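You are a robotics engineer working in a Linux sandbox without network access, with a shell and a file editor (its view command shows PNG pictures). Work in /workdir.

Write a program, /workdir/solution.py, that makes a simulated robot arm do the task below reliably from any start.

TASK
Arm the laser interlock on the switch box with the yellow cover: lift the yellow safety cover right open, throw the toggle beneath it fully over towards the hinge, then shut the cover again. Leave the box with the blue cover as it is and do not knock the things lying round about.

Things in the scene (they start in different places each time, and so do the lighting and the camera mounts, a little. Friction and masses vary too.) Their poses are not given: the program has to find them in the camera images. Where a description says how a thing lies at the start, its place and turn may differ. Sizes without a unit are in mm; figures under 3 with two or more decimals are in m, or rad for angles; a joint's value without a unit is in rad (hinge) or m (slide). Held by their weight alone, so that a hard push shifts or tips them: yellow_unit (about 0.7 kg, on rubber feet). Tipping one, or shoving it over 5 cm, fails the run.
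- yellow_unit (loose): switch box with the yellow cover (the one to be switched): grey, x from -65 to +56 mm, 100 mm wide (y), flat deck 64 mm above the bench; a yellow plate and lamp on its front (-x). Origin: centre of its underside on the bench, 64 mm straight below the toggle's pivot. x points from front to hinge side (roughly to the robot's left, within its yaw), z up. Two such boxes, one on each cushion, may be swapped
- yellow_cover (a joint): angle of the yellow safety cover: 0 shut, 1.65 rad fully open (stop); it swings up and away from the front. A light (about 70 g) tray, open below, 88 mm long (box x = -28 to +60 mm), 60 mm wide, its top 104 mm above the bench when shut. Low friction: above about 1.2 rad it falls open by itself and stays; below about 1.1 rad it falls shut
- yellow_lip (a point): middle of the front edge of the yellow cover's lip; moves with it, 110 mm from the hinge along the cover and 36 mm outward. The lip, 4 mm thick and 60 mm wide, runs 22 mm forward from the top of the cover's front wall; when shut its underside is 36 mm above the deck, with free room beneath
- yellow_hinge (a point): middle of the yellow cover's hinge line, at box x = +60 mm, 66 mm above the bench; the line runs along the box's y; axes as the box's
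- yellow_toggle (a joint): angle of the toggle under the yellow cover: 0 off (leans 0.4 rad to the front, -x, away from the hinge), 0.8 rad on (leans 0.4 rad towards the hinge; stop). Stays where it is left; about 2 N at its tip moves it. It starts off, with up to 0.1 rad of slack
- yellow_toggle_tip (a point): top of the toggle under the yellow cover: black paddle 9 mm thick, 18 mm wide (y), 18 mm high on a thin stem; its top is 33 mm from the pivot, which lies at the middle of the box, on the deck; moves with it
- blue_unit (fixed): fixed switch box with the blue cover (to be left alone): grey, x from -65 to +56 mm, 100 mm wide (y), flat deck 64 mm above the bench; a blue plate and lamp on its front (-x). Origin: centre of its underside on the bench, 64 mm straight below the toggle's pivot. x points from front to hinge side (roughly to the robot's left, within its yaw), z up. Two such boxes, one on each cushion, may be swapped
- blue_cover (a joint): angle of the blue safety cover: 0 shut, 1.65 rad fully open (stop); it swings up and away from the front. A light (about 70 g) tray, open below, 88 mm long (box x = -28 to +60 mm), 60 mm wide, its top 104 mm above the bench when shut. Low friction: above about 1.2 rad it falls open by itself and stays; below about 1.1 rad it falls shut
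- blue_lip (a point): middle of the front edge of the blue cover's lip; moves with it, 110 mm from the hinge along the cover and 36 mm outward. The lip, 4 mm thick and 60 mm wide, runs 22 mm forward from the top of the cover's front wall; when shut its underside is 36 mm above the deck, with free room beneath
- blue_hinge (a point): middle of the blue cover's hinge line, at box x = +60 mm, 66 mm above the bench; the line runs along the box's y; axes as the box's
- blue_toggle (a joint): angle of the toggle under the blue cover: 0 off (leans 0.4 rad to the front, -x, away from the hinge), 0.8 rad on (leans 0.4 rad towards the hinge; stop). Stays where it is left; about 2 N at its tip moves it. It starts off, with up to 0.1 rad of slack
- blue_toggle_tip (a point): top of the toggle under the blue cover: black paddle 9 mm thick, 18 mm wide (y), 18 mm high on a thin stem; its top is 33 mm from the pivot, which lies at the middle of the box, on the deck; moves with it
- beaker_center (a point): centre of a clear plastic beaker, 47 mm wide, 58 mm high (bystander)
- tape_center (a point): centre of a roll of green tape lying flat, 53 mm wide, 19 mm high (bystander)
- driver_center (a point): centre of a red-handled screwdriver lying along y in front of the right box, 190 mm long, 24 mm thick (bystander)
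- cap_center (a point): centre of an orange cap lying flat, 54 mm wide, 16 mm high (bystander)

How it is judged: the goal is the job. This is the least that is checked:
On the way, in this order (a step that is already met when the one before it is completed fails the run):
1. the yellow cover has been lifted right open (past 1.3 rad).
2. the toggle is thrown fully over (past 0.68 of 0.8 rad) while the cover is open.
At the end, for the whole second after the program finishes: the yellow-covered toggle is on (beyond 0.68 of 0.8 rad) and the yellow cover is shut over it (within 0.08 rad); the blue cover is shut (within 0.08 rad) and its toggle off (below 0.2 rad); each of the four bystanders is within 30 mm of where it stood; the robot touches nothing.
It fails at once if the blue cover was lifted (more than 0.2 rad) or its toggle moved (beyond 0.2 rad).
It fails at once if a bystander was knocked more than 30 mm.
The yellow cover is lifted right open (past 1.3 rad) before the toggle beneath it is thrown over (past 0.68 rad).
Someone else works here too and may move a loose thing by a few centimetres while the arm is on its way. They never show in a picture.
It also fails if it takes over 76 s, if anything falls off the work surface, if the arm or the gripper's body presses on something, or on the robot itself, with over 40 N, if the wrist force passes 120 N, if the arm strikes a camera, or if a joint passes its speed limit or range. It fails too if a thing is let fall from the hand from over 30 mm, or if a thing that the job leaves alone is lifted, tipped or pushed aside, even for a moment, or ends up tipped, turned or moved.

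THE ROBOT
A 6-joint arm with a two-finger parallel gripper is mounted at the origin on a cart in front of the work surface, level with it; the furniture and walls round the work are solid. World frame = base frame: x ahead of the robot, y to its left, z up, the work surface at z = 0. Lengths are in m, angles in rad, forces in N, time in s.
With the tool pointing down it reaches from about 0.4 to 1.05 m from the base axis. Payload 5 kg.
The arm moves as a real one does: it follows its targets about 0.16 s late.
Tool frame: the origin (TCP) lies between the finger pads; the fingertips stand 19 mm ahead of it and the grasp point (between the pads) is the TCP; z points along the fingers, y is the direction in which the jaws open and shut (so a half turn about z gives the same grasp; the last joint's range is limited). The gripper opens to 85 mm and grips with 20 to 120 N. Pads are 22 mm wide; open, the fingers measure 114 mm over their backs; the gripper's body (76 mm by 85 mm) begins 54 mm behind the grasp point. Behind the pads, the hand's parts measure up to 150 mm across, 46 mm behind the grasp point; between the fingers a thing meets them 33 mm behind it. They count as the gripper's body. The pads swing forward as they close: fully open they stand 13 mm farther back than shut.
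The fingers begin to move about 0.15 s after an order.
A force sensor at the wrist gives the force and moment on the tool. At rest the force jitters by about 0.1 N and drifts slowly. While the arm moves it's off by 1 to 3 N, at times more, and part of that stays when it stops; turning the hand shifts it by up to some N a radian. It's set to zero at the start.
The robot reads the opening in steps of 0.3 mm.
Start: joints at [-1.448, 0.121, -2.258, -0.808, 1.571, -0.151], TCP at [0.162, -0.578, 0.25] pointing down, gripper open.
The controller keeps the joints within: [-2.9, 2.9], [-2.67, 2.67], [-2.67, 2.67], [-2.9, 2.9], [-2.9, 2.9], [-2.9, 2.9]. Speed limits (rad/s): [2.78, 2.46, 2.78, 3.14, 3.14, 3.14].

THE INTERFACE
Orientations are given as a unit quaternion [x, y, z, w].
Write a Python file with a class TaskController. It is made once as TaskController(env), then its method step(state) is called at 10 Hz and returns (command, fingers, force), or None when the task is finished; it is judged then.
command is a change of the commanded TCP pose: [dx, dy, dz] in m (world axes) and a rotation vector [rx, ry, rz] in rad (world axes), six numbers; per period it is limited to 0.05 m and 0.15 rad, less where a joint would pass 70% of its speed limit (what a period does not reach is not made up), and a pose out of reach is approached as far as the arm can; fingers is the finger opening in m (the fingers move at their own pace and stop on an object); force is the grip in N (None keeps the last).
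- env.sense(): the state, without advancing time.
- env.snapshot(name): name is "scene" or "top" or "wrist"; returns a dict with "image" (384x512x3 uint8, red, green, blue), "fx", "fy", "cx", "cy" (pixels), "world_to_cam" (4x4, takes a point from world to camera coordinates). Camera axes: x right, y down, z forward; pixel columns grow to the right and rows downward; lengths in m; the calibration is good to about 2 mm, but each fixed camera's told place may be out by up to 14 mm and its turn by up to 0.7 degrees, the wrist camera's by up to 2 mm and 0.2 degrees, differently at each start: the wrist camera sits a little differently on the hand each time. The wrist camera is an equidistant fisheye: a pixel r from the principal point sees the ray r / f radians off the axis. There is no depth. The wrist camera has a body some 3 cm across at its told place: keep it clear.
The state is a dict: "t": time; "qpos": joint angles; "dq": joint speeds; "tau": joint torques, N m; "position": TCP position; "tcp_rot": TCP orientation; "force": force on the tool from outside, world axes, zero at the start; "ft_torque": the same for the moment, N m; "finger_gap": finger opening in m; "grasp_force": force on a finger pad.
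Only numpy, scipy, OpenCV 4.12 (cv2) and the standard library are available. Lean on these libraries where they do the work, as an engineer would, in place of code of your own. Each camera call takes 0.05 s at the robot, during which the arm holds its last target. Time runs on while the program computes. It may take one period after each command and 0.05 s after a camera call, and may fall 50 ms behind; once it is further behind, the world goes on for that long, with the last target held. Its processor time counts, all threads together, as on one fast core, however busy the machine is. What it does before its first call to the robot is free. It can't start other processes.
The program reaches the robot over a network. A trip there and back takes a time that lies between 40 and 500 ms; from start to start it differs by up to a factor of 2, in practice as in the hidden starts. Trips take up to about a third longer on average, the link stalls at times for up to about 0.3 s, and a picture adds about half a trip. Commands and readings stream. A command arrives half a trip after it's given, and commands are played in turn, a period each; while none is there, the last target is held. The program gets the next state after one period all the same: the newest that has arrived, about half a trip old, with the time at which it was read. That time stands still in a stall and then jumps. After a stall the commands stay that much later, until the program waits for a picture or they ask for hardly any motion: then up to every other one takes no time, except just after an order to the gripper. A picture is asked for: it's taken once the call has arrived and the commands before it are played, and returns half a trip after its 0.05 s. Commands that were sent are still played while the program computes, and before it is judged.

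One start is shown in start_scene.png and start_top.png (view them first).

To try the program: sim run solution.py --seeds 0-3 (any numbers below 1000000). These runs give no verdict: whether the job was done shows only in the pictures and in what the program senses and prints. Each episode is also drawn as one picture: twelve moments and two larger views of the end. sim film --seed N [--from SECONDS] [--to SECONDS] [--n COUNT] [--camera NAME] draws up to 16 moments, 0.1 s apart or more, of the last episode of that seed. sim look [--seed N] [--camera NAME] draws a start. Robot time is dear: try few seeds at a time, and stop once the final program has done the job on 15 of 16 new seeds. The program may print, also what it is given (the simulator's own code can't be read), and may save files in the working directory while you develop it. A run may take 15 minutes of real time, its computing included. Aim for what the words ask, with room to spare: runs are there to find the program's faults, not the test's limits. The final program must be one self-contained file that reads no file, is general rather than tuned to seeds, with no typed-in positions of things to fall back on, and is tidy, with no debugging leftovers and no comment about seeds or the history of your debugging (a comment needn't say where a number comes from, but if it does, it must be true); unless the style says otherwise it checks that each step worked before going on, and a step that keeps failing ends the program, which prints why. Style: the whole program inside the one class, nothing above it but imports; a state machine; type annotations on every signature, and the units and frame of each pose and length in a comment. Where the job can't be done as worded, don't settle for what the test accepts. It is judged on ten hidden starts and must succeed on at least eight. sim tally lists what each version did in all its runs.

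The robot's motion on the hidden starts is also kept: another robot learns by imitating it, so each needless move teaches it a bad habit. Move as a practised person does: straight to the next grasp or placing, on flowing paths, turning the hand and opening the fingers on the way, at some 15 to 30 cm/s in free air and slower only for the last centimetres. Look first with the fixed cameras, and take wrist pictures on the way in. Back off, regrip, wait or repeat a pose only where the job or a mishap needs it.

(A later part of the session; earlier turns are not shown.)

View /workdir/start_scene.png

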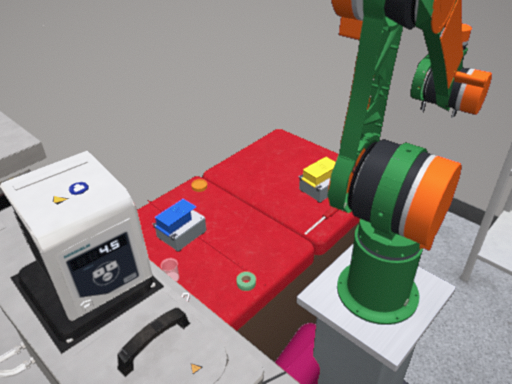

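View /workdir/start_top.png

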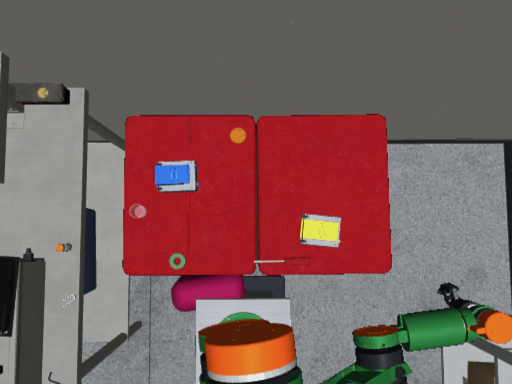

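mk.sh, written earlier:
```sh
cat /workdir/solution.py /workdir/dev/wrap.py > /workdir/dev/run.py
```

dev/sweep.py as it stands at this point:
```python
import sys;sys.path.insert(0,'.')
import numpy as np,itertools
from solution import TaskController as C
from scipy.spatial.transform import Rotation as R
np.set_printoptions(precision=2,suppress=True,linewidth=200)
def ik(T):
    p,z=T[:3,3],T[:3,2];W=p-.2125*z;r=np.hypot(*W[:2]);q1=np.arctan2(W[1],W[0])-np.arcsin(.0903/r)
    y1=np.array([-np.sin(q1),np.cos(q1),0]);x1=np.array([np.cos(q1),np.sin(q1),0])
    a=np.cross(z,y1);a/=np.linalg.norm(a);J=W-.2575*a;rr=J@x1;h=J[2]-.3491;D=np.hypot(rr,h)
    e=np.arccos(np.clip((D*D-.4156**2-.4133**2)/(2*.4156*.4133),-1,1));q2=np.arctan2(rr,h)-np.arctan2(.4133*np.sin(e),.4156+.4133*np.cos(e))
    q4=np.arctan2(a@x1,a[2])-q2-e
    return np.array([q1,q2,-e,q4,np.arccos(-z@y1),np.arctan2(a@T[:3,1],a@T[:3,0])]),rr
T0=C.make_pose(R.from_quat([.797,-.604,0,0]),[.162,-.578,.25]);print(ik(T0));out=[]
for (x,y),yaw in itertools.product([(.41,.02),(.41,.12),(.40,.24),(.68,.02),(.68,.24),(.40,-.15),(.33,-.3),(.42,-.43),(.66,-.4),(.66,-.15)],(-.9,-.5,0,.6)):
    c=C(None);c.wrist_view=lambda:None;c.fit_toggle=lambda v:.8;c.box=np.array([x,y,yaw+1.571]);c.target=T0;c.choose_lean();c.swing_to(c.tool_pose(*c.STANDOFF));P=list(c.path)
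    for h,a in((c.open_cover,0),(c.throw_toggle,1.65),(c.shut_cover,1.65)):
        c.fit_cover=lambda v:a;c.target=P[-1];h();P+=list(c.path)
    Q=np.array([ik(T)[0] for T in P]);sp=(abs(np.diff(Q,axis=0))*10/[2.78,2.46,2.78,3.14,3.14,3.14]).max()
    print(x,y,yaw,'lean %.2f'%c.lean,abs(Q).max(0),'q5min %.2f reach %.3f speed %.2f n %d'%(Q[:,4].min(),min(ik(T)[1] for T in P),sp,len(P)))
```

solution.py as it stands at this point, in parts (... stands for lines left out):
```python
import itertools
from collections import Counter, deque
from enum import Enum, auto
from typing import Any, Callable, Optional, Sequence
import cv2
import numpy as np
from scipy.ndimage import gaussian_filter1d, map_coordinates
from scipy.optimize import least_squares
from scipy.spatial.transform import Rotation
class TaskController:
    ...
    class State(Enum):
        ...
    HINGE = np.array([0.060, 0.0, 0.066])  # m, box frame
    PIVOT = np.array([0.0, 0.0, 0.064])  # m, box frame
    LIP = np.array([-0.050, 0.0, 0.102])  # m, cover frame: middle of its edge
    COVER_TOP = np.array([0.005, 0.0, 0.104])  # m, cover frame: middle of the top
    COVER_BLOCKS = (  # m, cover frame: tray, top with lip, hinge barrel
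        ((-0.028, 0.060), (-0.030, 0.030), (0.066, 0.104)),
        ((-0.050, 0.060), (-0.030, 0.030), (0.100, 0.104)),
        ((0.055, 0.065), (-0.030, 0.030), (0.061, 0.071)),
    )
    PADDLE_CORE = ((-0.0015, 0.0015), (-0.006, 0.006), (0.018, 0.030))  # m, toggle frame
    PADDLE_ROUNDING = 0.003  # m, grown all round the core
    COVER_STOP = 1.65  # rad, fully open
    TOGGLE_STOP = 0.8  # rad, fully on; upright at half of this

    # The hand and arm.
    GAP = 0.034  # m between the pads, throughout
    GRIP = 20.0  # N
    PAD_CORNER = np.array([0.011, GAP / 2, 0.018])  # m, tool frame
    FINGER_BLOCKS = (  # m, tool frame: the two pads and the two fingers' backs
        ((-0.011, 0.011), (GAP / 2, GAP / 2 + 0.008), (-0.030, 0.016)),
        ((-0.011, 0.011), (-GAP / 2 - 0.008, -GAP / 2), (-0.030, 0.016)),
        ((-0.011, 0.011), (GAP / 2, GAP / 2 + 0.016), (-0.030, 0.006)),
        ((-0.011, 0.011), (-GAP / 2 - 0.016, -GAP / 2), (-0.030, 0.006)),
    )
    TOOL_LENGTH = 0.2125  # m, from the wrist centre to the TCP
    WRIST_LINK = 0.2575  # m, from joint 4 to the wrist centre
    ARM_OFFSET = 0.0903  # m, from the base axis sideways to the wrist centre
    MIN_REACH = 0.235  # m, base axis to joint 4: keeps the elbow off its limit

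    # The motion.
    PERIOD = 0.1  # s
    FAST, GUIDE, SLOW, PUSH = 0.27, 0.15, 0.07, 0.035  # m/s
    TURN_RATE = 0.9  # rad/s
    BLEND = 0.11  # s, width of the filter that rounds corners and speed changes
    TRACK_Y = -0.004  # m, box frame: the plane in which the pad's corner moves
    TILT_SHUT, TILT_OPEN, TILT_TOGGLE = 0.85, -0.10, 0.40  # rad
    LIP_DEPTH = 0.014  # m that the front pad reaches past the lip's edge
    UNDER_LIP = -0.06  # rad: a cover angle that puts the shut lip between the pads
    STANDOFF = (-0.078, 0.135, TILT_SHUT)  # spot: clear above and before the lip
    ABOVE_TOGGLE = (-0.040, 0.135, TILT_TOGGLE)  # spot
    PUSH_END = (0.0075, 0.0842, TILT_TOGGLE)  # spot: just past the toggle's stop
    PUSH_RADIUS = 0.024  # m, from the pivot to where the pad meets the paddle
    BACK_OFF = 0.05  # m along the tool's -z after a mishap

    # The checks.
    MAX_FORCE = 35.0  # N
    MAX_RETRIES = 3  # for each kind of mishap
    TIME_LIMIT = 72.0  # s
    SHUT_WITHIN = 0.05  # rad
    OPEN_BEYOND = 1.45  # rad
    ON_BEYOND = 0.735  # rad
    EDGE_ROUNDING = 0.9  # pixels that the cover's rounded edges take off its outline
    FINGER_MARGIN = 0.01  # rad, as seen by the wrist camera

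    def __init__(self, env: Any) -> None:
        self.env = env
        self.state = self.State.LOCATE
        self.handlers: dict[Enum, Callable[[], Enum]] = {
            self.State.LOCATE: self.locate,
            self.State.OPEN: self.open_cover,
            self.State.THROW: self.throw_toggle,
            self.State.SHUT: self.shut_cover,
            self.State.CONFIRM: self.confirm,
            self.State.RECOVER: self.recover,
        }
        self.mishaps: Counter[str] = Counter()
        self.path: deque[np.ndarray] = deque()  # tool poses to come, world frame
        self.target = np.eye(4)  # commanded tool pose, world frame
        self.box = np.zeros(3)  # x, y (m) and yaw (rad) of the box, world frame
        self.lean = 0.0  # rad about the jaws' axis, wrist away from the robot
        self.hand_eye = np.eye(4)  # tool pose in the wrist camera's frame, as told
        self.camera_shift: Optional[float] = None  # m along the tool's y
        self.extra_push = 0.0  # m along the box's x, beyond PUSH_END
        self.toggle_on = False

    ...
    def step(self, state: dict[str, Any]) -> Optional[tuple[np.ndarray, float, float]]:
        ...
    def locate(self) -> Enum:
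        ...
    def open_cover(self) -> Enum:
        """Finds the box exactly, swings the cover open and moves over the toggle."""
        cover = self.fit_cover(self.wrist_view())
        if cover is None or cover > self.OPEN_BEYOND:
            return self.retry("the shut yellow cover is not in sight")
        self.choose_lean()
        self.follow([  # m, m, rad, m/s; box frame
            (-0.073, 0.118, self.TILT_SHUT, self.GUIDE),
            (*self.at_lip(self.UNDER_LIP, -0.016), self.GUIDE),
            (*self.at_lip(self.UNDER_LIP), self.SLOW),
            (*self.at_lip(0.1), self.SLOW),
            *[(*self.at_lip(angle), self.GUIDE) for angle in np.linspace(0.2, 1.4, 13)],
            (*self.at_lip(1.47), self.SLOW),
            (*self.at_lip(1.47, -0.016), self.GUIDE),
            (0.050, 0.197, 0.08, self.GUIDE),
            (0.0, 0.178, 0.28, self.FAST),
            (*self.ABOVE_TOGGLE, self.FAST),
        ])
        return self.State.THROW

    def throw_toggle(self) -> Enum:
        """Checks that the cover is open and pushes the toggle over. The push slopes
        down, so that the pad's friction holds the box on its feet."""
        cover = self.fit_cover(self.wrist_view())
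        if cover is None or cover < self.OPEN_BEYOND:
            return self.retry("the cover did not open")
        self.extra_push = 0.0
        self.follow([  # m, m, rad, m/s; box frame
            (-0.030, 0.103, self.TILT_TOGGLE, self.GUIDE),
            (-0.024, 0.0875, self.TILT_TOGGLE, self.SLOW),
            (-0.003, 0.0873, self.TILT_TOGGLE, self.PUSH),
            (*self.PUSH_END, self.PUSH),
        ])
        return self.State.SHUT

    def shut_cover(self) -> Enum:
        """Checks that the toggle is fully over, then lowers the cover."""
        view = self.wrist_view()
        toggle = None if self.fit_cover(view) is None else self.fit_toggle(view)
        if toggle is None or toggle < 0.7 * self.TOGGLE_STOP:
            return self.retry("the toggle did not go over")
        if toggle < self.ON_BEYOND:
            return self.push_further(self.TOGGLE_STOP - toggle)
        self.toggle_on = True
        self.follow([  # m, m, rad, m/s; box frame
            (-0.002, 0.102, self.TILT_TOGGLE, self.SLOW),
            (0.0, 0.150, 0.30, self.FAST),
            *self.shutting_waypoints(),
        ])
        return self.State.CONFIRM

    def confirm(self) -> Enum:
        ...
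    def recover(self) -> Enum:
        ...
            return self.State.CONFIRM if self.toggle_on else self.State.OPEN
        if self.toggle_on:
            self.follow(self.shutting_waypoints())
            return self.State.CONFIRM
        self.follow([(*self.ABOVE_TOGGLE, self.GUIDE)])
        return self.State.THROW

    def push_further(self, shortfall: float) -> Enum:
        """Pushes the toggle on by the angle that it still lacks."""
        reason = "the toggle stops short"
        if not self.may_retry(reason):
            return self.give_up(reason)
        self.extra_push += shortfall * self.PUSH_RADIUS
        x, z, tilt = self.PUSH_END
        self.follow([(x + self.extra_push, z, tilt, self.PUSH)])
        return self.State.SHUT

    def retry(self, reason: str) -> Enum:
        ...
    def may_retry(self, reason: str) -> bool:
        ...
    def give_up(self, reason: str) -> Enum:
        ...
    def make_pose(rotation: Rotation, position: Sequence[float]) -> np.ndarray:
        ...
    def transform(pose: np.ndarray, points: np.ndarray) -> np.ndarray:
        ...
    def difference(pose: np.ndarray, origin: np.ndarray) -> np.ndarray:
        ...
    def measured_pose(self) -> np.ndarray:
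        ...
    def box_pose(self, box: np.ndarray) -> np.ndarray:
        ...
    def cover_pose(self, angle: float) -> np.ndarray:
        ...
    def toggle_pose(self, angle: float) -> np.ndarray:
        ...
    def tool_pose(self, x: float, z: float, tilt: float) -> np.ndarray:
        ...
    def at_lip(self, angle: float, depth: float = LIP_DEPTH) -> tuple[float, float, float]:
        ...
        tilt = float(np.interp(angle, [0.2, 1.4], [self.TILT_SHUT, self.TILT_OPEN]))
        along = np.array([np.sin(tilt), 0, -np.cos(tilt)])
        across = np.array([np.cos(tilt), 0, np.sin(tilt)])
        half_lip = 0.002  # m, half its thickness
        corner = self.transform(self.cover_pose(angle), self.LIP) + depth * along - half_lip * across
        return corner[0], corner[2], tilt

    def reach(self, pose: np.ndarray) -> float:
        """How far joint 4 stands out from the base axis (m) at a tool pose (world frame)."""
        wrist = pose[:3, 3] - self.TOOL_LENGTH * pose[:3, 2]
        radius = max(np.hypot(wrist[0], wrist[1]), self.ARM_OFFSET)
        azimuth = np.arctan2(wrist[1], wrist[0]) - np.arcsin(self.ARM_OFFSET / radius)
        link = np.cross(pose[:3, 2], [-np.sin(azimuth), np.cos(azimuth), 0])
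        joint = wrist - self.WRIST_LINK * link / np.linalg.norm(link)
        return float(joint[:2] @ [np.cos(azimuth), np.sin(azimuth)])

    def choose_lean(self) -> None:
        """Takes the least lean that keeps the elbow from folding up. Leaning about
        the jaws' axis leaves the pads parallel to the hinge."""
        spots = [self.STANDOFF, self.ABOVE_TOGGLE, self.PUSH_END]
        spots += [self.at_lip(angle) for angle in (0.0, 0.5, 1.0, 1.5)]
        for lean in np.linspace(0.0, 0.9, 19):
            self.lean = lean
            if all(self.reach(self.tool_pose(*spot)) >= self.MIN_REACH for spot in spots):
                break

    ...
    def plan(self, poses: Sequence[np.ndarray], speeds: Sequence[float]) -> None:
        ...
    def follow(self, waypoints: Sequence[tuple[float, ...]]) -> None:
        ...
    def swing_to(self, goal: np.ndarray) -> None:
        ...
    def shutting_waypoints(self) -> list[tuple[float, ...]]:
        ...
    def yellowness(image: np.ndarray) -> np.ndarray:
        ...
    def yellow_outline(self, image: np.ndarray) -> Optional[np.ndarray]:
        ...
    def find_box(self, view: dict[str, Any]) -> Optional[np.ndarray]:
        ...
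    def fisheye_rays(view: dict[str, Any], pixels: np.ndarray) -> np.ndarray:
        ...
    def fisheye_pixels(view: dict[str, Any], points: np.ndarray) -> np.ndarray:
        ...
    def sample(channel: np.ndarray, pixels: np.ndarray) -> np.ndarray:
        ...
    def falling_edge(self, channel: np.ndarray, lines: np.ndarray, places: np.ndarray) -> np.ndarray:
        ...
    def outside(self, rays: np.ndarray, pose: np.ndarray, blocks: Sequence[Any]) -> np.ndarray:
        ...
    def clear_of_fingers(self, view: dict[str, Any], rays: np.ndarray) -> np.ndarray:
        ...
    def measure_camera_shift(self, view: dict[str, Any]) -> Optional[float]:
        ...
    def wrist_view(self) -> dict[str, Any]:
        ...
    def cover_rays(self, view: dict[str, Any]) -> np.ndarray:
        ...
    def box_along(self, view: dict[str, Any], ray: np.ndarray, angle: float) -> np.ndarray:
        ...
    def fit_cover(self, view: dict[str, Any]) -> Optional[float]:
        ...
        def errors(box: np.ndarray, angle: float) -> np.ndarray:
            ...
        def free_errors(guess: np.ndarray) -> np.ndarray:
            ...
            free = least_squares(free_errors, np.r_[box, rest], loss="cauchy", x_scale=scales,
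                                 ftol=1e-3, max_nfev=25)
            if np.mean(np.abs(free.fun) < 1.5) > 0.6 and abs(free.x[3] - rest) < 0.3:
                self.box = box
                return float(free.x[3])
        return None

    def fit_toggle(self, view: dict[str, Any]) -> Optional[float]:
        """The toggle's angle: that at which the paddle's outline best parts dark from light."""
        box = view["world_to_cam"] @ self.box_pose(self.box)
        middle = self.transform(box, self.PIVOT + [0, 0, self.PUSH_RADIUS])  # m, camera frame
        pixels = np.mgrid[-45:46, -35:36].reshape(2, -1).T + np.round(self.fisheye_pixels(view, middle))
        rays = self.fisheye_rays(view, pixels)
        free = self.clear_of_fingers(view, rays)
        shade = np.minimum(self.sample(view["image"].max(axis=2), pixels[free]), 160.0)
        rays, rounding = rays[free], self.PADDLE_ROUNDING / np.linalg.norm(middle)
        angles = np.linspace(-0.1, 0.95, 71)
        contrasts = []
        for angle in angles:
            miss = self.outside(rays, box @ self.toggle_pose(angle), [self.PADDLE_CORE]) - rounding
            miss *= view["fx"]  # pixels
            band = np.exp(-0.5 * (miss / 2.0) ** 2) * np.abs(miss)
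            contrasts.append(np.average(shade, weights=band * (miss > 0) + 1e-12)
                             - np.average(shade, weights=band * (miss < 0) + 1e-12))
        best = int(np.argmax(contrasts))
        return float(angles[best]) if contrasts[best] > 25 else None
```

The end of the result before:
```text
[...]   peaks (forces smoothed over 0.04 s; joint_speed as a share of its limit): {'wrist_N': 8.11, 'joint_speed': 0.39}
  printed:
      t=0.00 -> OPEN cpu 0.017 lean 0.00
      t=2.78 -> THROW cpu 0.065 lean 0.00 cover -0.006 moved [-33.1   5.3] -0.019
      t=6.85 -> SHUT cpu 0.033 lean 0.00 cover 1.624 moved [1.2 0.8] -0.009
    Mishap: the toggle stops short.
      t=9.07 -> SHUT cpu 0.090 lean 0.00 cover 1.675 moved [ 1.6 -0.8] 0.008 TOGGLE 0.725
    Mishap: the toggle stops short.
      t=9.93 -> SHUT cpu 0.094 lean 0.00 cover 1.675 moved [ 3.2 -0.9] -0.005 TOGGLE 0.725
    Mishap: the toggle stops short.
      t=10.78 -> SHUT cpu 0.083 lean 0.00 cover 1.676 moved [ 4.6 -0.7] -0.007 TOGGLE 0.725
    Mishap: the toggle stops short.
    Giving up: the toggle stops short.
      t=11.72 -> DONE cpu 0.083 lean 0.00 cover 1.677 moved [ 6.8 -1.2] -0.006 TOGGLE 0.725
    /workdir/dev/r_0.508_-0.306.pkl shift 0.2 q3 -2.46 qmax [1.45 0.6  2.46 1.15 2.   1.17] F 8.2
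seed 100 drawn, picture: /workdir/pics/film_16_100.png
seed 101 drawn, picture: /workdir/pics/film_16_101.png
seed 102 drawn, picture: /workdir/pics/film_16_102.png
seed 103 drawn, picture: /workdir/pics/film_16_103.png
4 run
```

```bash
cd /workdir; F="dev/r_0.503_0.152.pkl dev/r_0.554_-0.254.pkl dev/r_0.618_0.262.pkl dev/r_0.508_-0.306.pkl"
cat > dev/v5.py <<'E'
import pickle,cv2,numpy as np,sys,itertools
sys.path.insert(0,'.')
from solution import TaskController as C
from scipy.spatial.transform import Rotation as R
np.set_printoptions(precision=1,suppress=True,linewidth=200)
class E:
    def snapshot(s,n): return s.d
e=E();cols=[]
for f in sys.argv[1:]:
    log,pics,he,sh=pickle.load(open(f,'rb'));c=C(e);c.hand_eye=he;c.camera_shift=sh;col=[]
    for d in pics[3:5]:
        e.d=d;v=c.wrist_view();c.box=d['box'].copy();c.fit_cover(v);a=c.fit_toggle(v);W=v['world_to_cam']@c.box_pose(c.box)
        if d['state']=='THROW':B=np.linalg.inv(c.box_pose(c.box));a0=a
        o=(c.fisheye_pixels(d,c.transform(W,np.array([0.005,0,.08])))-45).astype(int)
        im=cv2.resize(d['image'][o[1]:o[1]+90,o[0]:o[0]+90,::-1],None,fx=5,fy=5,interpolation=cv2.INTER_CUBIC)
        t=np.linspace(0,6.28,24);ring=c.transform(W,np.c_[.010*np.cos(t),.010*np.sin(t),0*t+.068])
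        for p in c.fisheye_pixels(d,ring): cv2.circle(im,tuple(((p-o+.5)*5).astype(int)),2,(0,255,0),-1)
        g=np.mgrid[0:450,0:450].reshape(2,-1).T;m=c.outside(c.fisheye_rays(d,(g+.5)/5-.5+o),W@c.toggle_pose(a),[c.PADDLE_CORE])-.003/np.linalg.norm(c.transform(W,np.array([0,0,.088])));k=g[abs(m*297)<.1];im[k[:,1],k[:,0]]=(255,255,0)
        col.append(im)
    cols.append(np.vstack(col));print(f,a0,a);n=0
    for st,T,s,box,lean in log:
        p=c.transform(B@c.make_pose(R.from_quat(st['tcp_rot']),st['position']),c.PAD_CORNER)*1e3
        if s in('SHUT','CONFIRM') and p[2]<92 and p[0]>-18 and n<16: n+=1;print('  %.2f'%st['t'],p,B[:3,:3]@st['force'])
cv2.imwrite('dev/v.png',np.hstack(cols))
E
python3 dev/v5.py $F
```

View /workdir/dev/v.png

```text
dev/r_0.503_0.152.pkl -0.055 0.7550000000000001
  10.18 [-15.9  -5.   89.6] [-2.4  0.4  0.9]
  10.28 [-12.8  -5.   89.4] [-2.4 -0.1  1.5]
  10.41 [-8.3 -4.6 88.4] [-2.4 -0.4  2.1]
  10.52 [-4.7 -4.4 87.7] [-2.5 -0.9  2.6]
  10.58 [-2.4 -4.4 87.3] [-2.3 -0.3  3. ]
  10.71 [ 1.8 -4.4 86.5] [-1.6 -0.1  3.1]
  10.81 [ 4.5 -4.3 85.5] [-4.9 -0.6  6.4]
  11.28 [ 7.9 -4.8 85.3] [-15.1   2.7  29.6]
  11.38 [ 7.9 -4.8 85.4] [-15.1   2.8  29.5]
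  11.47 [ 7.9 -4.8 85.3] [-15.    2.7  29.5]
  11.58 [ 7.9 -4.8 85.4] [-14.9   2.6  29.2]
  11.69 [ 8.  -4.9 86. ] [-3.2  0.3  1.6]
  11.78 [ 7.1 -4.5 87.4] [ 0.5  0.1 -0.3]
  11.85 [ 5.1 -3.5 89.9] [ 0.2  0.3 -0.8]
dev/r_0.554_-0.254.pkl -0.024999999999999994 0.7400000000000001
  8.53 [-15.2  -4.4  88.6] [-3.1  0.6  1.1]
  8.63 [-11.6  -4.5  88.6] [-3.2  0.6  1.6]
  8.72 [-8.7 -4.5 88.5] [-3.1  0.1  2.4]
  8.79 [-6.  -4.5 88.3] [-3.1  0.4  2.8]
  8.84 [-4.3 -4.5 88.2] [-2.7  0.5  3.1]
  8.84 [-4.3 -4.5 88.2] [-2.7  0.5  3.1]
  9.12 [ 4.6 -4.4 86. ] [-1.4 -0.3  3.6]
  9.59 [ 6.2 -4.8 85.5] [-8.8  3.5 12.8]
  9.70 [ 6.2 -4.8 85.5] [-8.4  3.5 12.9]
  9.82 [ 6.2 -4.8 85.5] [-8.4  3.7 12.8]
  9.92 [ 6.3 -4.7 85.5] [-9.4  2.7 14.3]
  10.01 [ 6.5 -4.2 85.6] [-9.  -2.3 12.8]
  10.09 [ 6.7 -3.1 86.3] [-2.8 -0.5 -1. ]
  10.22 [ 5.2 -1.8 91.5] [-0.4  0.1 -1.2]
dev/r_0.618_0.262.pkl -0.009999999999999995 0.7550000000000001
  10.84 [-15.9  -4.9  90.4] [-0.9  0.4  0.6]
  10.89 [-14.2  -5.1  90.6] [-2.8  0.3  1.5]
  11.04 [-9.1 -4.8 89.2] [-2.7 -0.1  2.4]
  11.14 [-5.8 -4.5 88.1] [-2.5 -0.3  3. ]
  11.23 [-2.6 -4.3 87.5] [-2.6 -0.2  3.1]
  11.35 [ 1.3 -4.3 86.7] [-1.8 -0.1  4.1]
  11.43 [ 3.7 -4.3 86. ] [-1.3 -0.3  3.5]
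  11.99 [ 7.2 -4.7 85. ] [-5.4 -2.  10.2]
  12.09 [ 7.2 -4.7 85. ] [-5.3 -2.2 10.1]
  12.15 [ 7.2 -4.7 85. ] [-5.5 -2.  10.2]
  12.28 [ 7.2 -4.7 85. ] [-5.3 -2.2 10.2]
  12.38 [ 7.2 -4.7 85.1] [-5.1 -1.9  7.3]
  12.49 [ 6.8 -4.2 86.4] [ 0.3 -0.3 -0.1]
  12.58 [ 5.3 -2.9 89.8] [ 0.1  0.2 -0.3]
dev/r_0.508_-0.306.pkl 0.0050000000000000044 0.7250000000000001
  8.38 [-15.6  -4.1  88.1] [-0.3  0.2  0.1]
  8.47 [-12.7  -4.2  88.5] [-2.8  0.3  1.5]
  8.58 [-9.2 -4.4 88.7] [-2.6  0.2  1.8]
  8.68 [-5.6 -4.3 88.3] [-2.4  0.   1.7]
  8.78 [-1.9 -4.2 87.4] [-2.2 -0.1  2.5]
  8.87 [ 0.9 -4.2 86.6] [-2.  -0.1  2.7]
  8.98 [ 4.4 -4.  85.5] [-1.3 -0.   3.7]
  9.07 [ 6.  -4.1 85. ] [-3.9  0.1  6.8]
  9.43 [ 6.6 -4.2 85. ] [-4.1  0.6  6.2]
  9.54 [ 6.6 -4.2 85. ] [-4.1  0.7  6.2]
  9.62 [ 6.6 -4.2 85. ] [-4.3  0.7  6.5]
  9.74 [ 7.  -4.3 85. ] [-4.3  1.2  6.7]
  9.82 [ 7.6 -4.5 85. ] [-4.3  1.2  6.9]
  9.93 [ 8.8 -4.8 85. ] [-4.1  1.   6.4]
  10.29 [10.1 -5.1 85.1] [-4.   1.1  5.8]
  10.38 [10.1 -5.1 85.1] [-3.8  1.2  5.9]
```

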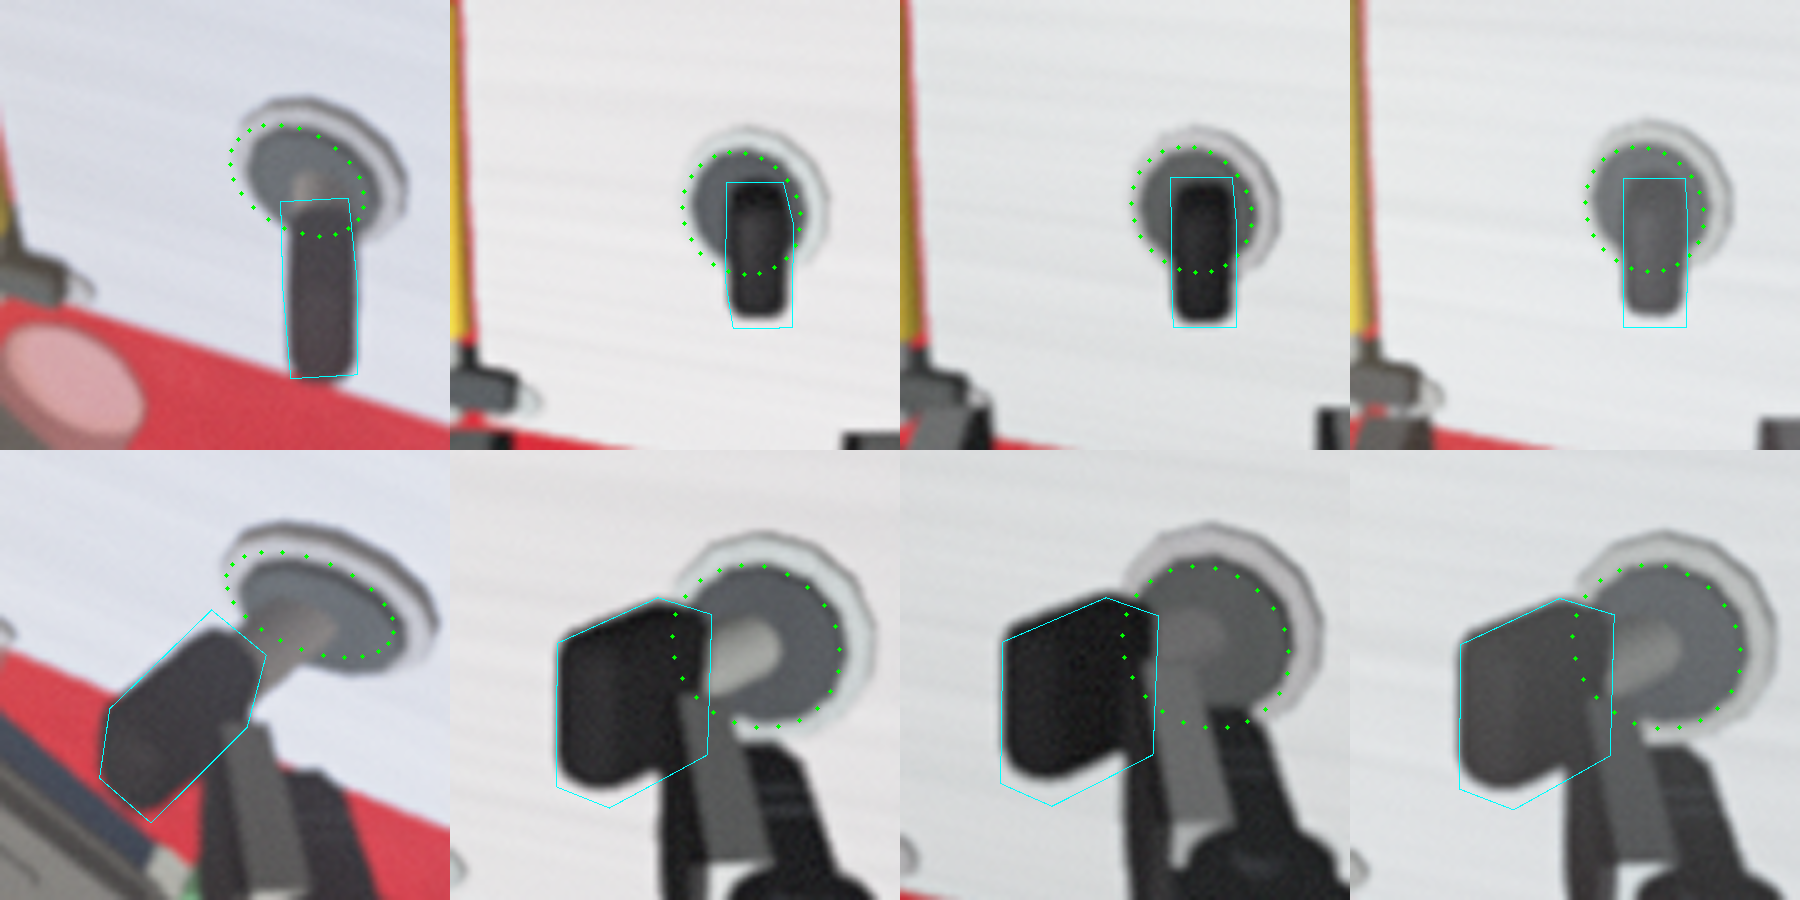

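```bash
cd /workdir; cat > dev/bush.py <<'E'
import pickle,cv2,numpy as np,sys,itertools
sys.path.insert(0,'.')
from solution import TaskController as C
from scipy.optimize import least_squares
np.set_printoptions(precision=1,suppress=True,linewidth=200)
class E:
    def snapshot(s,n): return s.d
e=E()
def bush(c,v,a,zb,R0,free):
    W=v['world_to_cam']@c.box_pose(c.box);t=np.linspace(0,2*np.pi,48,endpoint=False);n=np.c_[np.cos(t),np.sin(t),0*t];pl=np.linspace(-.003,.003,25)
    P=c.transform(W,c.PIVOT+[0,0,zb]+n[:,None]*(R0+pl)[:,None]);L=c.fisheye_pixels(v,P);ry=c.fisheye_rays(v,L[:,12])
    ok=c.clear_of_fingers(v,ry)&(c.outside(ry,W@c.toggle_pose(a),[((-.0045,.0045),(-.009,.009),(.003,.033))])>.005)
    r=c.falling_edge(255-v['image'].max(2),L[ok],pl)*1e3
    A=np.c_[n[ok,:2],np.ones(ok.sum())*free]
    s=least_squares(lambda x:A@x-r,np.zeros(3),loss='cauchy',f_scale=.3);return s.x,ok.sum(),np.median(abs(s.fun))
data=[('c_0.401_-0.236',10,7.0),('c_0.460_0.138',9,6.2),('c_0.612_-0.285',10,7.3),('r_0.503_0.152',4,4.8),('r_0.554_-0.254',4,5.7),('r_0.618_0.262',4,5.0),('r_0.508_-0.306',4,6.3),('r_0.508_-0.306',7,6.3)]
for zb,R0,free,rr in((.002,.01,1,.003),(.003,.01,0,.003),(.003,.01,0,.0044),(.002,.01,0,.0044)):
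  print(zb,R0,free,rr)
  for f,k,stop in data:
    log,pics,he,sh=pickle.load(open(f'dev/{f}.pkl','rb'));c=C(e);c.hand_eye=he;c.camera_shift=sh;o=[]
    c.PADDLE_ROUNDING=rr;c.PADDLE_CORE=((rr-.0045,.0045-rr),(rr-.009,.009-rr),(.015+rr,.033-rr))
    for d,a in((pics[3],0),(pics[k],.8)):
        e.d=d;v=c.wrist_view();c.box=d['box'].copy();c.fit_cover(v);t0=c.fit_toggle(v);x,n,m=bush(c,v,a,zb,R0,free)
        c.box[:2]+=c.box_pose(c.box)[:2,:2]@x[:2]*1e-3;o.append(f'{x} n{n} m{m:.2f} tog {t0:.3f}->{c.fit_toggle(v):.3f}')
        if a==0:o.append('stop %.1f->%.1f'%(stop,stop-x[0]))
    print(' ',f,*o,sep=' | ')
E
python3 dev/bush.py
```

```text
0.002 0.01 1 0.003
  | c_0.401_-0.236 | [-0.1  1.2  0.2] n33 m0.15 tog -0.040->-0.040 | stop 7.0->7.1 | [-0.   0.5  0.8] n23 m0.12 tog 0.755->0.755
  | c_0.460_0.138 | [-0.8 -0.2  0.1] n32 m0.14 tog 0.020->0.050 | stop 6.2->7.0 | [-0.4  1.8  0.6] n28 m0.12 tog 0.755->0.800
  | c_0.612_-0.285 | [ 0.1 -0.1 -0.3] n28 m0.10 tog 0.020->0.005 | stop 7.3->7.2 | [ 0.3 -1.3  0.1] n17 m0.09 tog 0.785->0.770
  | r_0.503_0.152 | [-1.4  1.3  0.2] n33 m0.14 tog -0.055->-0.010 | stop 4.8->6.2 | [-0.1  0.5 -0.3] n29 m1.18 tog 0.755->0.770
  | r_0.554_-0.254 | [-0.2 -0.2 -0.3] n27 m0.07 tog -0.025->-0.010 | stop 5.7->5.9 | [-0.6  0.2 -0.2] n18 m0.06 tog 0.740->0.755
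  | r_0.618_0.262 | [-0.1  0.6 -0.1] n29 m0.13 tog -0.010->-0.010 | stop 5.0->5.1 | [ 0.  -0.6  0.2] n17 m0.10 tog 0.755->0.755
  | r_0.508_-0.306 | [-0.1 -0.4 -0. ] n28 m0.08 tog 0.005->0.020 | stop 6.3->6.4 | [-0.5  0.2  0. ] n19 m0.09 tog 0.725->0.755
  | r_0.508_-0.306 | [-0.1 -0.4 -0. ] n28 m0.08 tog 0.005->0.020 | stop 6.3->6.4 | [0.  0.6 0.5] n19 m0.09 tog 0.725->0.725
0.003 0.01 0 0.003
  | c_0.401_-0.236 | [-0.6  0.3  0. ] n29 m0.21 tog -0.040->-0.025 | stop 7.0->7.6 | [-1.1 -0.9  0. ] n22 m0.23 tog 0.755->0.785
  | c_0.460_0.138 | [-1.2 -1.   0. ] n30 m0.19 tog 0.020->0.065 | stop 6.2->7.4 | [-1.1 -0.1  0. ] n22 m0.17 tog 0.755->0.815
  | c_0.612_-0.285 | [-0.5 -0.2  0. ] n25 m0.17 tog 0.020->0.035 | stop 7.3->7.8 | [ 0.2 -1.9  0. ] n15 m0.06 tog 0.785->0.770
  | r_0.503_0.152 | [-1.9  0.4  0. ] n30 m0.20 tog -0.055->0.005 | stop 4.8->6.7 | [-1.4  2.2  0. ] n24 m0.15 tog 0.755->0.815
  | r_0.554_-0.254 | [-1.  -0.4  0. ] n25 m0.10 tog -0.025->0.020 | stop 5.7->6.7 | [-0.6 -0.1  0. ] n17 m0.07 tog 0.740->0.755
  | r_0.618_0.262 | [-0.5  0.6  0. ] n26 m0.14 tog -0.010->0.005 | stop 5.0->5.5 | [-0.2 -1.2  0. ] n15 m0.05 tog 0.755->0.755
  | r_0.508_-0.306 | [-0.5 -0.7  0. ] n25 m0.09 tog 0.005->0.020 | stop 6.3->6.8 | [-0.7 -0.2  0. ] n17 m0.09 tog 0.725->0.755
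  | r_0.508_-0.306 | [-0.5 -0.7  0. ] n25 m0.09 tog 0.005->0.020 | stop 6.3->6.8 | [-0.7  0.2  0. ] n18 m0.09 tog 0.725->0.755
0.003 0.01 0 0.0044
  | c_0.401_-0.236 | [-0.6  0.3  0. ] n29 m0.21 tog -0.040->-0.025 | stop 7.0->7.6 | [-1.1 -0.9  0. ] n22 m0.23 tog 0.770->0.815
  | c_0.460_0.138 | [-1.2 -1.   0. ] n30 m0.19 tog 0.020->0.065 | stop 6.2->7.4 | [-1.1 -0.1  0. ] n22 m0.17 tog 0.770->0.815
  | c_0.612_-0.285 | [-0.5 -0.2  0. ] n25 m0.17 tog 0.020->0.035 | stop 7.3->7.8 | [ 0.2 -1.9  0. ] n15 m0.06 tog 0.815->0.785
  | r_0.503_0.152 | [-1.9  0.4  0. ] n30 m0.20 tog -0.055->0.005 | stop 4.8->6.7 | [-1.4  2.2  0. ] n24 m0.15 tog 0.755->0.830
  | r_0.554_-0.254 | [-1.  -0.4  0. ] n25 m0.10 tog -0.025->0.020 | stop 5.7->6.7 | [-0.6 -0.1  0. ] n17 m0.07 tog 0.755->0.785
  | r_0.618_0.262 | [-0.5  0.6  0. ] n26 m0.14 tog -0.010->0.005 | stop 5.0->5.5 | [-0.2 -1.2  0. ] n15 m0.05 tog 0.800->0.785
  | r_0.508_-0.306 | [-0.5 -0.7  0. ] n25 m0.09 tog 0.005->0.035 | stop 6.3->6.8 | [-0.7 -0.2  0. ] n17 m0.09 tog 0.755->0.785
  | r_0.508_-0.306 | [-0.5 -0.7  0. ] n25 m0.09 tog 0.005->0.035 | stop 6.3->6.8 | [-0.7  0.2  0. ] n18 m0.09 tog 0.755->0.785
0.002 0.01 0 0.0044
  | c_0.401_-0.236 | [-0.2  0.9  0. ] n33 m0.15 tog -0.040->-0.040 | stop 7.0->7.2 | [-0.9 -0.   0. ] n23 m0.18 tog 0.770->0.815
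  | c_0.460_0.138 | [-0.9 -0.3  0. ] n32 m0.15 tog 0.020->0.050 | stop 6.2->7.1 | [-0.9  1.3  0. ] n28 m0.18 tog 0.770->0.830
  | c_0.612_-0.285 | [-0.   0.1  0. ] n28 m0.19 tog 0.020->0.020 | stop 7.3->7.3 | [ 0.2 -1.5  0. ] n17 m0.08 tog 0.815->0.800
  | r_0.503_0.152 | [-1.6  1.1  0. ] n33 m0.13 tog -0.055->-0.010 | stop 4.8->6.4 | [0.5 0.7 0. ] n29 m1.10 tog 0.755->0.755
  | r_0.554_-0.254 | [-0.5 -0.1  0. ] n27 m0.13 tog -0.025->-0.010 | stop 5.7->6.2 | [-0.4  0.3  0. ] n18 m0.08 tog 0.755->0.785
  | r_0.618_0.262 | [-0.1  0.7  0. ] n29 m0.13 tog -0.010->-0.010 | stop 5.0->5.1 | [-0.1 -0.8  0. ] n17 m0.08 tog 0.800->0.785
  | r_0.508_-0.306 | [-0.1 -0.4  0. ] n28 m0.08 tog 0.005->0.020 | stop 6.3->6.4 | [-0.5  0.1  0. ] n19 m0.08 tog 0.755->0.785
  | r_0.508_-0.306 | [-0.1 -0.4  0. ] n28 m0.08 tog 0.005->0.020 | stop 6.3->6.4 | [-0.5  0.4  0. ] n19 m0.13 tog 0.755->0.770
```

```bash
cd /workdir; python3 - <<'E'
s=open('solution.py').read()
def rep(a,b):
    global s
    assert s.count(a)==1,a
    s=s.replace(a,b)
rep("""    PADDLE_CORE = ((-0.0015, 0.0015), (-0.006, 0.006), (0.018, 0.030))  # m, toggle frame
    PADDLE_ROUNDING = 0.003  # m, grown all round the core
""","""    TOGGLE_BLOCK = ((-0.0045, 0.0045), (-0.009, 0.009), (0.003, 0.033))  # m, toggle frame
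    PADDLE_CORE = ((-0.0001, 0.0001), (-0.0046, 0.0046), (0.0194, 0.0286))  # m, toggle frame
    PADDLE_ROUNDING = 0.0044  # m, grown all round the core
    BUSHING = np.array([0.0, 0.0, 0.067])  # m, box frame: middle of the dark disc
    BUSHING_RADIUS = 0.010  # m
""")
rep("""keeps the elbow off its limit
""","""keeps the elbow off its limit
    MIN_HEIGHT = 0.25  # m, bench to joint 4: keeps the forearm above the things
""")
rep("PUSH_END = (0.0075, 0.0842,","PUSH_END = (0.0072, 0.0857,")
rep("(-0.003, 0.0873, self","(-0.003, 0.0875, self")
rep("MAX_FORCE = 35.0","MAX_FORCE = 45.0")
rep("    ON_BEYOND = 0.735  # rad\n","""    ON_BEYOND = 0.75  # rad
    STOPPED_BEYOND = 0.71  # rad: enough if a further push moves the toggle no more
""")
rep("        self.extra_push = 0.0  # m along the box's x, beyond PUSH_END\n","        self.last_toggle = 0.0  # rad, as seen before the latest push\n")
rep("""        cover = self.fit_cover(self.wrist_view())
        if cover is None or cover < self.OPEN_BEYOND:
            return self.retry("the cover did not open")
        self.extra_push = 0.0
""","""        view = self.wrist_view()
        cover = self.fit_cover(view)
        if cover is None or cover < self.OPEN_BEYOND:
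            return self.retry("the cover did not open")
        self.centre_on_bushing(view, 0.0)
        self.last_toggle = 0.0
""")
rep("""        toggle = None if self.fit_cover(view) is None else self.fit_toggle(view)
        if toggle is None or toggle < 0.7 * self.TOGGLE_STOP:
            return self.retry("the toggle did not go over")
        if toggle < self.ON_BEYOND:
            return self.push_further(self.TOGGLE_STOP - toggle)
""","""        cover = self.fit_cover(view)
        if cover is None or cover < self.OPEN_BEYOND:
            return self.retry("the open cover is not in sight")
        self.centre_on_bushing(view, self.TOGGLE_STOP)
        toggle = self.fit_toggle(view)
        if toggle is None or toggle < 0.7 * self.TOGGLE_STOP:
            return self.retry("the toggle did not go over")
        on_its_stop = self.STOPPED_BEYOND < toggle < self.last_toggle + 0.02
        if toggle < self.ON_BEYOND and not on_its_stop:
            return self.push_further(toggle)
""")
rep('''shortfall: float) -> Enum:
        """Pushes the toggle on by the angle that it still lacks."""''','''toggle: float) -> Enum:
        """Pushes the toggle from this angle on to its stop, square to the paddle."""''')
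rep("""        self.extra_push += shortfall * self.PUSH_RADIUS
        x, z, tilt = self.PUSH_END
        self.follow([(x + self.extra_push, z, tilt, self.PUSH)])
""","""        self.last_toggle = toggle
        square = (self.box_pose(self.box) @ self.toggle_pose(self.TOGGLE_STOP))[:3, 0]
        shift = square * (self.TOGGLE_STOP - toggle) * self.PUSH_RADIUS  # m, world frame
        self.plan([self.make_pose(Rotation.identity(), shift) @ self.target], [self.PUSH])
""")
rep('''    def reach(self, pose: np.ndarray) -> float:
        """How far joint 4 stands out from the base axis (m) at a tool pose (world frame)."""''','''    def arm_has_room(self, pose: np.ndarray) -> bool:
        """Whether joint 4 is far enough out and up at a tool pose (world frame)."""''')
rep("""        return float(joint[:2] @ [np.cos(azimuth), np.sin(azimuth)])""","""        reach = joint[:2] @ [np.cos(azimuth), np.sin(azimuth)]
        return bool(reach >= self.MIN_REACH and joint[2] >= self.MIN_HEIGHT)""")
rep("self.reach(self.tool_pose(*spot)) >= self.MIN_REACH","self.arm_has_room(self.tool_pose(*spot))")
rep("""that keeps the elbow from folding up. Leaning about
        the jaws' axis leaves""","""that gives the arm room. Leaning about the jaws'
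        axis leaves""")
rep('''    def fit_toggle(''','''    def centre_on_bushing(self, view: dict[str, Any], toggle: float) -> None:
        """Trims the box's place by the rim of the dark disc round the toggle's stem,
        leaving out what the toggle hides at about this angle."""
        box = view["world_to_cam"] @ self.box_pose(self.box)
        turns = np.linspace(0, 2 * np.pi, 48, endpoint=False)
        spokes = np.c_[np.cos(turns), np.sin(turns), np.zeros_like(turns)]
        places = np.linspace(-0.003, 0.003, 25)  # m outwards from the rim
        points = self.BUSHING + spokes[:, None] * (self.BUSHING_RADIUS + places)[:, None]
        lines = self.fisheye_pixels(view, self.transform(box, points))
        rays = self.fisheye_rays(view, lines[:, len(places) // 2])
        free = self.clear_of_fingers(view, rays)
        free &= self.outside(rays, box @ self.toggle_pose(toggle), [self.TOGGLE_BLOCK]) > 0.005
        if free.sum() < 10:
            return
        rim = self.falling_edge(255 - view["image"].max(axis=2), lines[free], places)

        def errors(shift: np.ndarray) -> np.ndarray:
            return (spokes[free, :2] @ shift - rim) / 0.0003

        fit = least_squares(errors, np.zeros(2), loss="cauchy", x_scale=0.001)
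        if np.median(np.abs(fit.fun)) < 1.5:
            self.box = self.box + np.r_[self.box_pose(self.box)[:2, :2] @ fit.x, 0.0]

    def fit_toggle(''')
open('solution.py','w').write(s)
s=open('dev/wrap.py').read()
s=s.replace("    def fit_toggle(","""    def centre_on_bushing(s, v, a):
        b = s.box.copy(); super().centre_on_bushing(v, a)
        s.msg += f" bush {((np.linalg.inv(s.box_pose(b)) @ s.box_pose(s.box))[:2, 3] * 1e3).round(1)}"
    def fit_toggle(""")
open('dev/wrap.py','w').write(s)
E
sed -i 's/c.fit_toggle=lambda v:.8;/c.fit_toggle=lambda v:.8;c.centre_on_bushing=lambda v,a:0;/' dev/sweep.py; python3 dev/sweep.py | grep -E "^0.6|^0.42"; sh dev/mk.sh; sim run dev/run.py --seeds 100-103
```

```text
0.68 0.02 -0.9 lean 0.40 [1.45 0.7  2.34 1.34 2.49 0.81] q5min 1.57 reach 0.321 speed 0.40 n 134
0.68 0.02 -0.5 lean 0.05 [1.45 0.73 2.3  1.43 2.42 0.56] q5min 1.51 reach 0.336 speed 0.33 n 134
0.68 0.02 0 lean 0.00 [1.45 0.58 2.26 1.02 2.34 0.62] q5min 1.47 reach 0.336 speed 0.28 n 134
0.68 0.02 0.6 lean 0.00 [1.45 0.72 2.26 1.09 2.06 1.11] q5min 1.49 reach 0.336 speed 0.39 n 136
0.68 0.24 -0.9 lean 0.75 [1.45 0.77 2.26 1.1  2.63 0.9 ] q5min 1.57 reach 0.336 speed 0.43 n 144
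0.68 0.24 -0.5 lean 0.35 [1.45 0.73 2.26 1.25 2.47 0.76] q5min 1.57 reach 0.336 speed 0.38 n 143
0.68 0.24 0 lean 0.00 [1.45 0.7  2.26 1.21 2.42 0.38] q5min 1.48 reach 0.336 speed 0.29 n 143
0.68 0.24 0.6 lean 0.00 [1.45 0.69 2.26 0.96 2.23 0.87] q5min 1.47 reach 0.336 speed 0.32 n 145
0.42 -0.43 -0.9 lean 0.00 [1.45 0.5  2.33 1.18 2.34 0.62] q5min 1.47 reach 0.327 speed 0.29 n 114
0.42 -0.43 -0.5 lean 0.00 [1.45 0.49 2.38 1.09 2.17 0.96] q5min 1.47 reach 0.305 speed 0.34 n 116
0.42 -0.43 0 lean 0.00 [1.45 0.64 2.53 1.23 1.91 1.27] q5min 1.50 reach 0.247 speed 0.46 n 120
0.42 -0.43 0.6 lean 0.40 [1.45 0.78 2.56 1.17 1.57 1.49] q5min 1.16 reach 0.236 speed 0.53 n 128
0.66 -0.4 -0.9 lean 0.00 [1.45 0.78 2.26 1.14 2.42 0.4 ] q5min 1.48 reach 0.336 speed 0.29 n 122
0.66 -0.4 -0.5 lean 0.00 [1.45 0.73 2.26 0.84 2.33 0.64] q5min 1.47 reach 0.336 speed 0.28 n 122
0.66 -0.4 0 lean 0.00 [1.45 0.91 2.26 0.98 2.09 1.07] q5min 1.48 reach 0.337 speed 0.41 n 124
0.66 -0.4 0.6 lean 0.00 [1.45 1.38 2.26 1.11 1.76 1.42] q5min 1.54 reach 0.337 speed 0.61 n 127
0.66 -0.15 -0.9 lean 0.20 [1.45 0.69 2.31 1.33 2.44 0.66] q5min 1.57 reach 0.334 speed 0.36 n 128
0.66 -0.15 -0.5 lean 0.00 [1.45 0.63 2.26 1.22 2.41 0.33] q5min 1.48 reach 0.336 speed 0.29 n 127
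0.66 -0.15 0 lean 0.00 [1.45 0.6  2.26 1.   2.23 0.86] q5min 1.47 reach 0.336 speed 0.31 n 128
0.66 -0.15 0.6 lean 0.00 [1.45 0.8  2.34 1.16 1.92 1.26] q5min 1.50 reach 0.320 speed 0.45 n 130
seed 100: ran (17.34 s, 0.05 s of it while the program computed)
  peaks (forces smoothed over 0.04 s; joint_speed as a share of its limit): {'wrist_N': 7.21, 'joint_speed': 0.32}
  printed:
      t=0.00 -> OPEN cpu 0.021 lean 0.65
      t=4.38 -> THROW cpu 0.061 lean 0.70 cover 0.006 moved [20.1 14.5] -0.004
      t=8.51 -> SHUT cpu 0.066 lean 0.70 cover 1.633 moved [ 1.5 -0.9] 0.023 bush [-1.9  0.4]
      t=10.71 -> CONFIRM cpu 0.110 lean 0.70 cover 1.65 moved [1.1 0.1] -0.004 bush [-1.7  1.8] TOGGLE 0.815
    Done: the toggle is on and the yellow cover is shut.
      t=15.53 -> DONE cpu 0.051 lean 0.70 cover 0.009 moved [ 0.9 -1.4] -0.015
    /workdir/dev/r_0.503_0.152.pkl shift -0.7 q3 -2.54 qmax [1.45 0.38 2.54 0.81 2.52 0.77] F 7.2
seed 101: ran (15.62 s)
  peaks (forces smoothed over 0.04 s; joint_speed as a share of its limit): {'wrist_N': 9.7, 'joint_speed': 0.32}
  printed:
      t=0.00 -> OPEN cpu 0.019 lean 0.00
      t=3.00 -> THROW cpu 0.067 lean 0.00 cover -0.011 moved [-1.9  1.4] 0.002
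      t=6.81 -> SHUT cpu 0.067 lean 0.00 cover 1.628 moved [1.5 0.5] -0.008 bush [-1.  -0.4]
      t=8.84 -> CONFIRM cpu 0.098 lean 0.00 cover 1.649 moved [ 1.2 -0.4] 0.009 bush [-0.7  0.1] TOGGLE 0.77
    Done: the toggle is on and the yellow cover is shut.
      t=13.90 -> DONE cpu 0.042 lean 0.00 cover -0.011 moved [-0.4  0.8] 0.001
    /workdir/dev/r_0.554_-0.254.pkl shift -0.4 q3 -2.35 qmax [1.45 0.49 2.35 1.07 2.2  0.92] F 8.8
seed 102: ran (17.96 s)
  peaks (forces smoothed over 0.04 s; joint_speed as a share of its limit): {'wrist_N': 10.57, 'joint_speed': 0.36}
  printed:
      t=0.00 -> OPEN cpu 0.020 lean 0.25
      t=5.03 -> THROW cpu 0.070 lean 0.25 cover -0.001 moved [-15.2  10.7] -0.011
      t=9.03 -> SHUT cpu 0.058 lean 0.25 cover 1.667 moved [0.2 0.7] -0.007 bush [-0.6 -0.5]
      t=11.35 -> CONFIRM cpu 0.097 lean 0.25 cover 1.664 moved [0.7 0.6] 0.002 bush [-0.4 -0.9] TOGGLE 0.8
    Done: the toggle is on and the yellow cover is shut.
      t=16.14 -> DONE cpu 0.048 lean 0.25 cover -0.002 moved [-0.   0.2] 0.004
    /workdir/dev/r_0.618_0.262.pkl shift -1.0 q3 -2.38 qmax [1.45 0.67 2.38 1.38 2.45 0.72] F 10.6
seed 103: ran (15.4 s, 0.11 s of it while the program computed)
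  peaks (forces smoothed over 0.04 s; joint_speed as a share of its limit): {'wrist_N': 5.1, 'joint_speed': 0.39}
  printed:
      t=0.00 -> OPEN cpu 0.020 lean 0.00
      t=2.78 -> THROW cpu 0.070 lean 0.00 cover -0.006 moved [-33.1   5.3] -0.019
      t=6.88 -> SHUT cpu 0.057 lean 0.00 cover 1.624 moved [1.1 1. ] -0.011 bush [-0.5 -0.7]
      t=9.10 -> CONFIRM cpu 0.088 lean 0.00 cover 1.673 moved [1.2 0.1] 0.009 bush [-0.8 -0.4] TOGGLE 0.785
    Done: the toggle is on and the yellow cover is shut.
      t=13.80 -> DONE cpu 0.047 lean 0.00 cover -0.008 moved [-0.3  0.5] 0.006
    /workdir/dev/r_0.508_-0.306.pkl shift 0.2 q3 -2.46 qmax [1.45 0.6  2.46 1.17 2.   1.17] F 4.8
seed 100 drawn, picture: /workdir/pics/film_20_100.png
seed 101 drawn, picture: /workdir/pics/film_20_101.png
seed 102 drawn, picture: /workdir/pics/film_20_102.png
seed 103 drawn, picture: /workdir/pics/film_20_103.png
4 run
```

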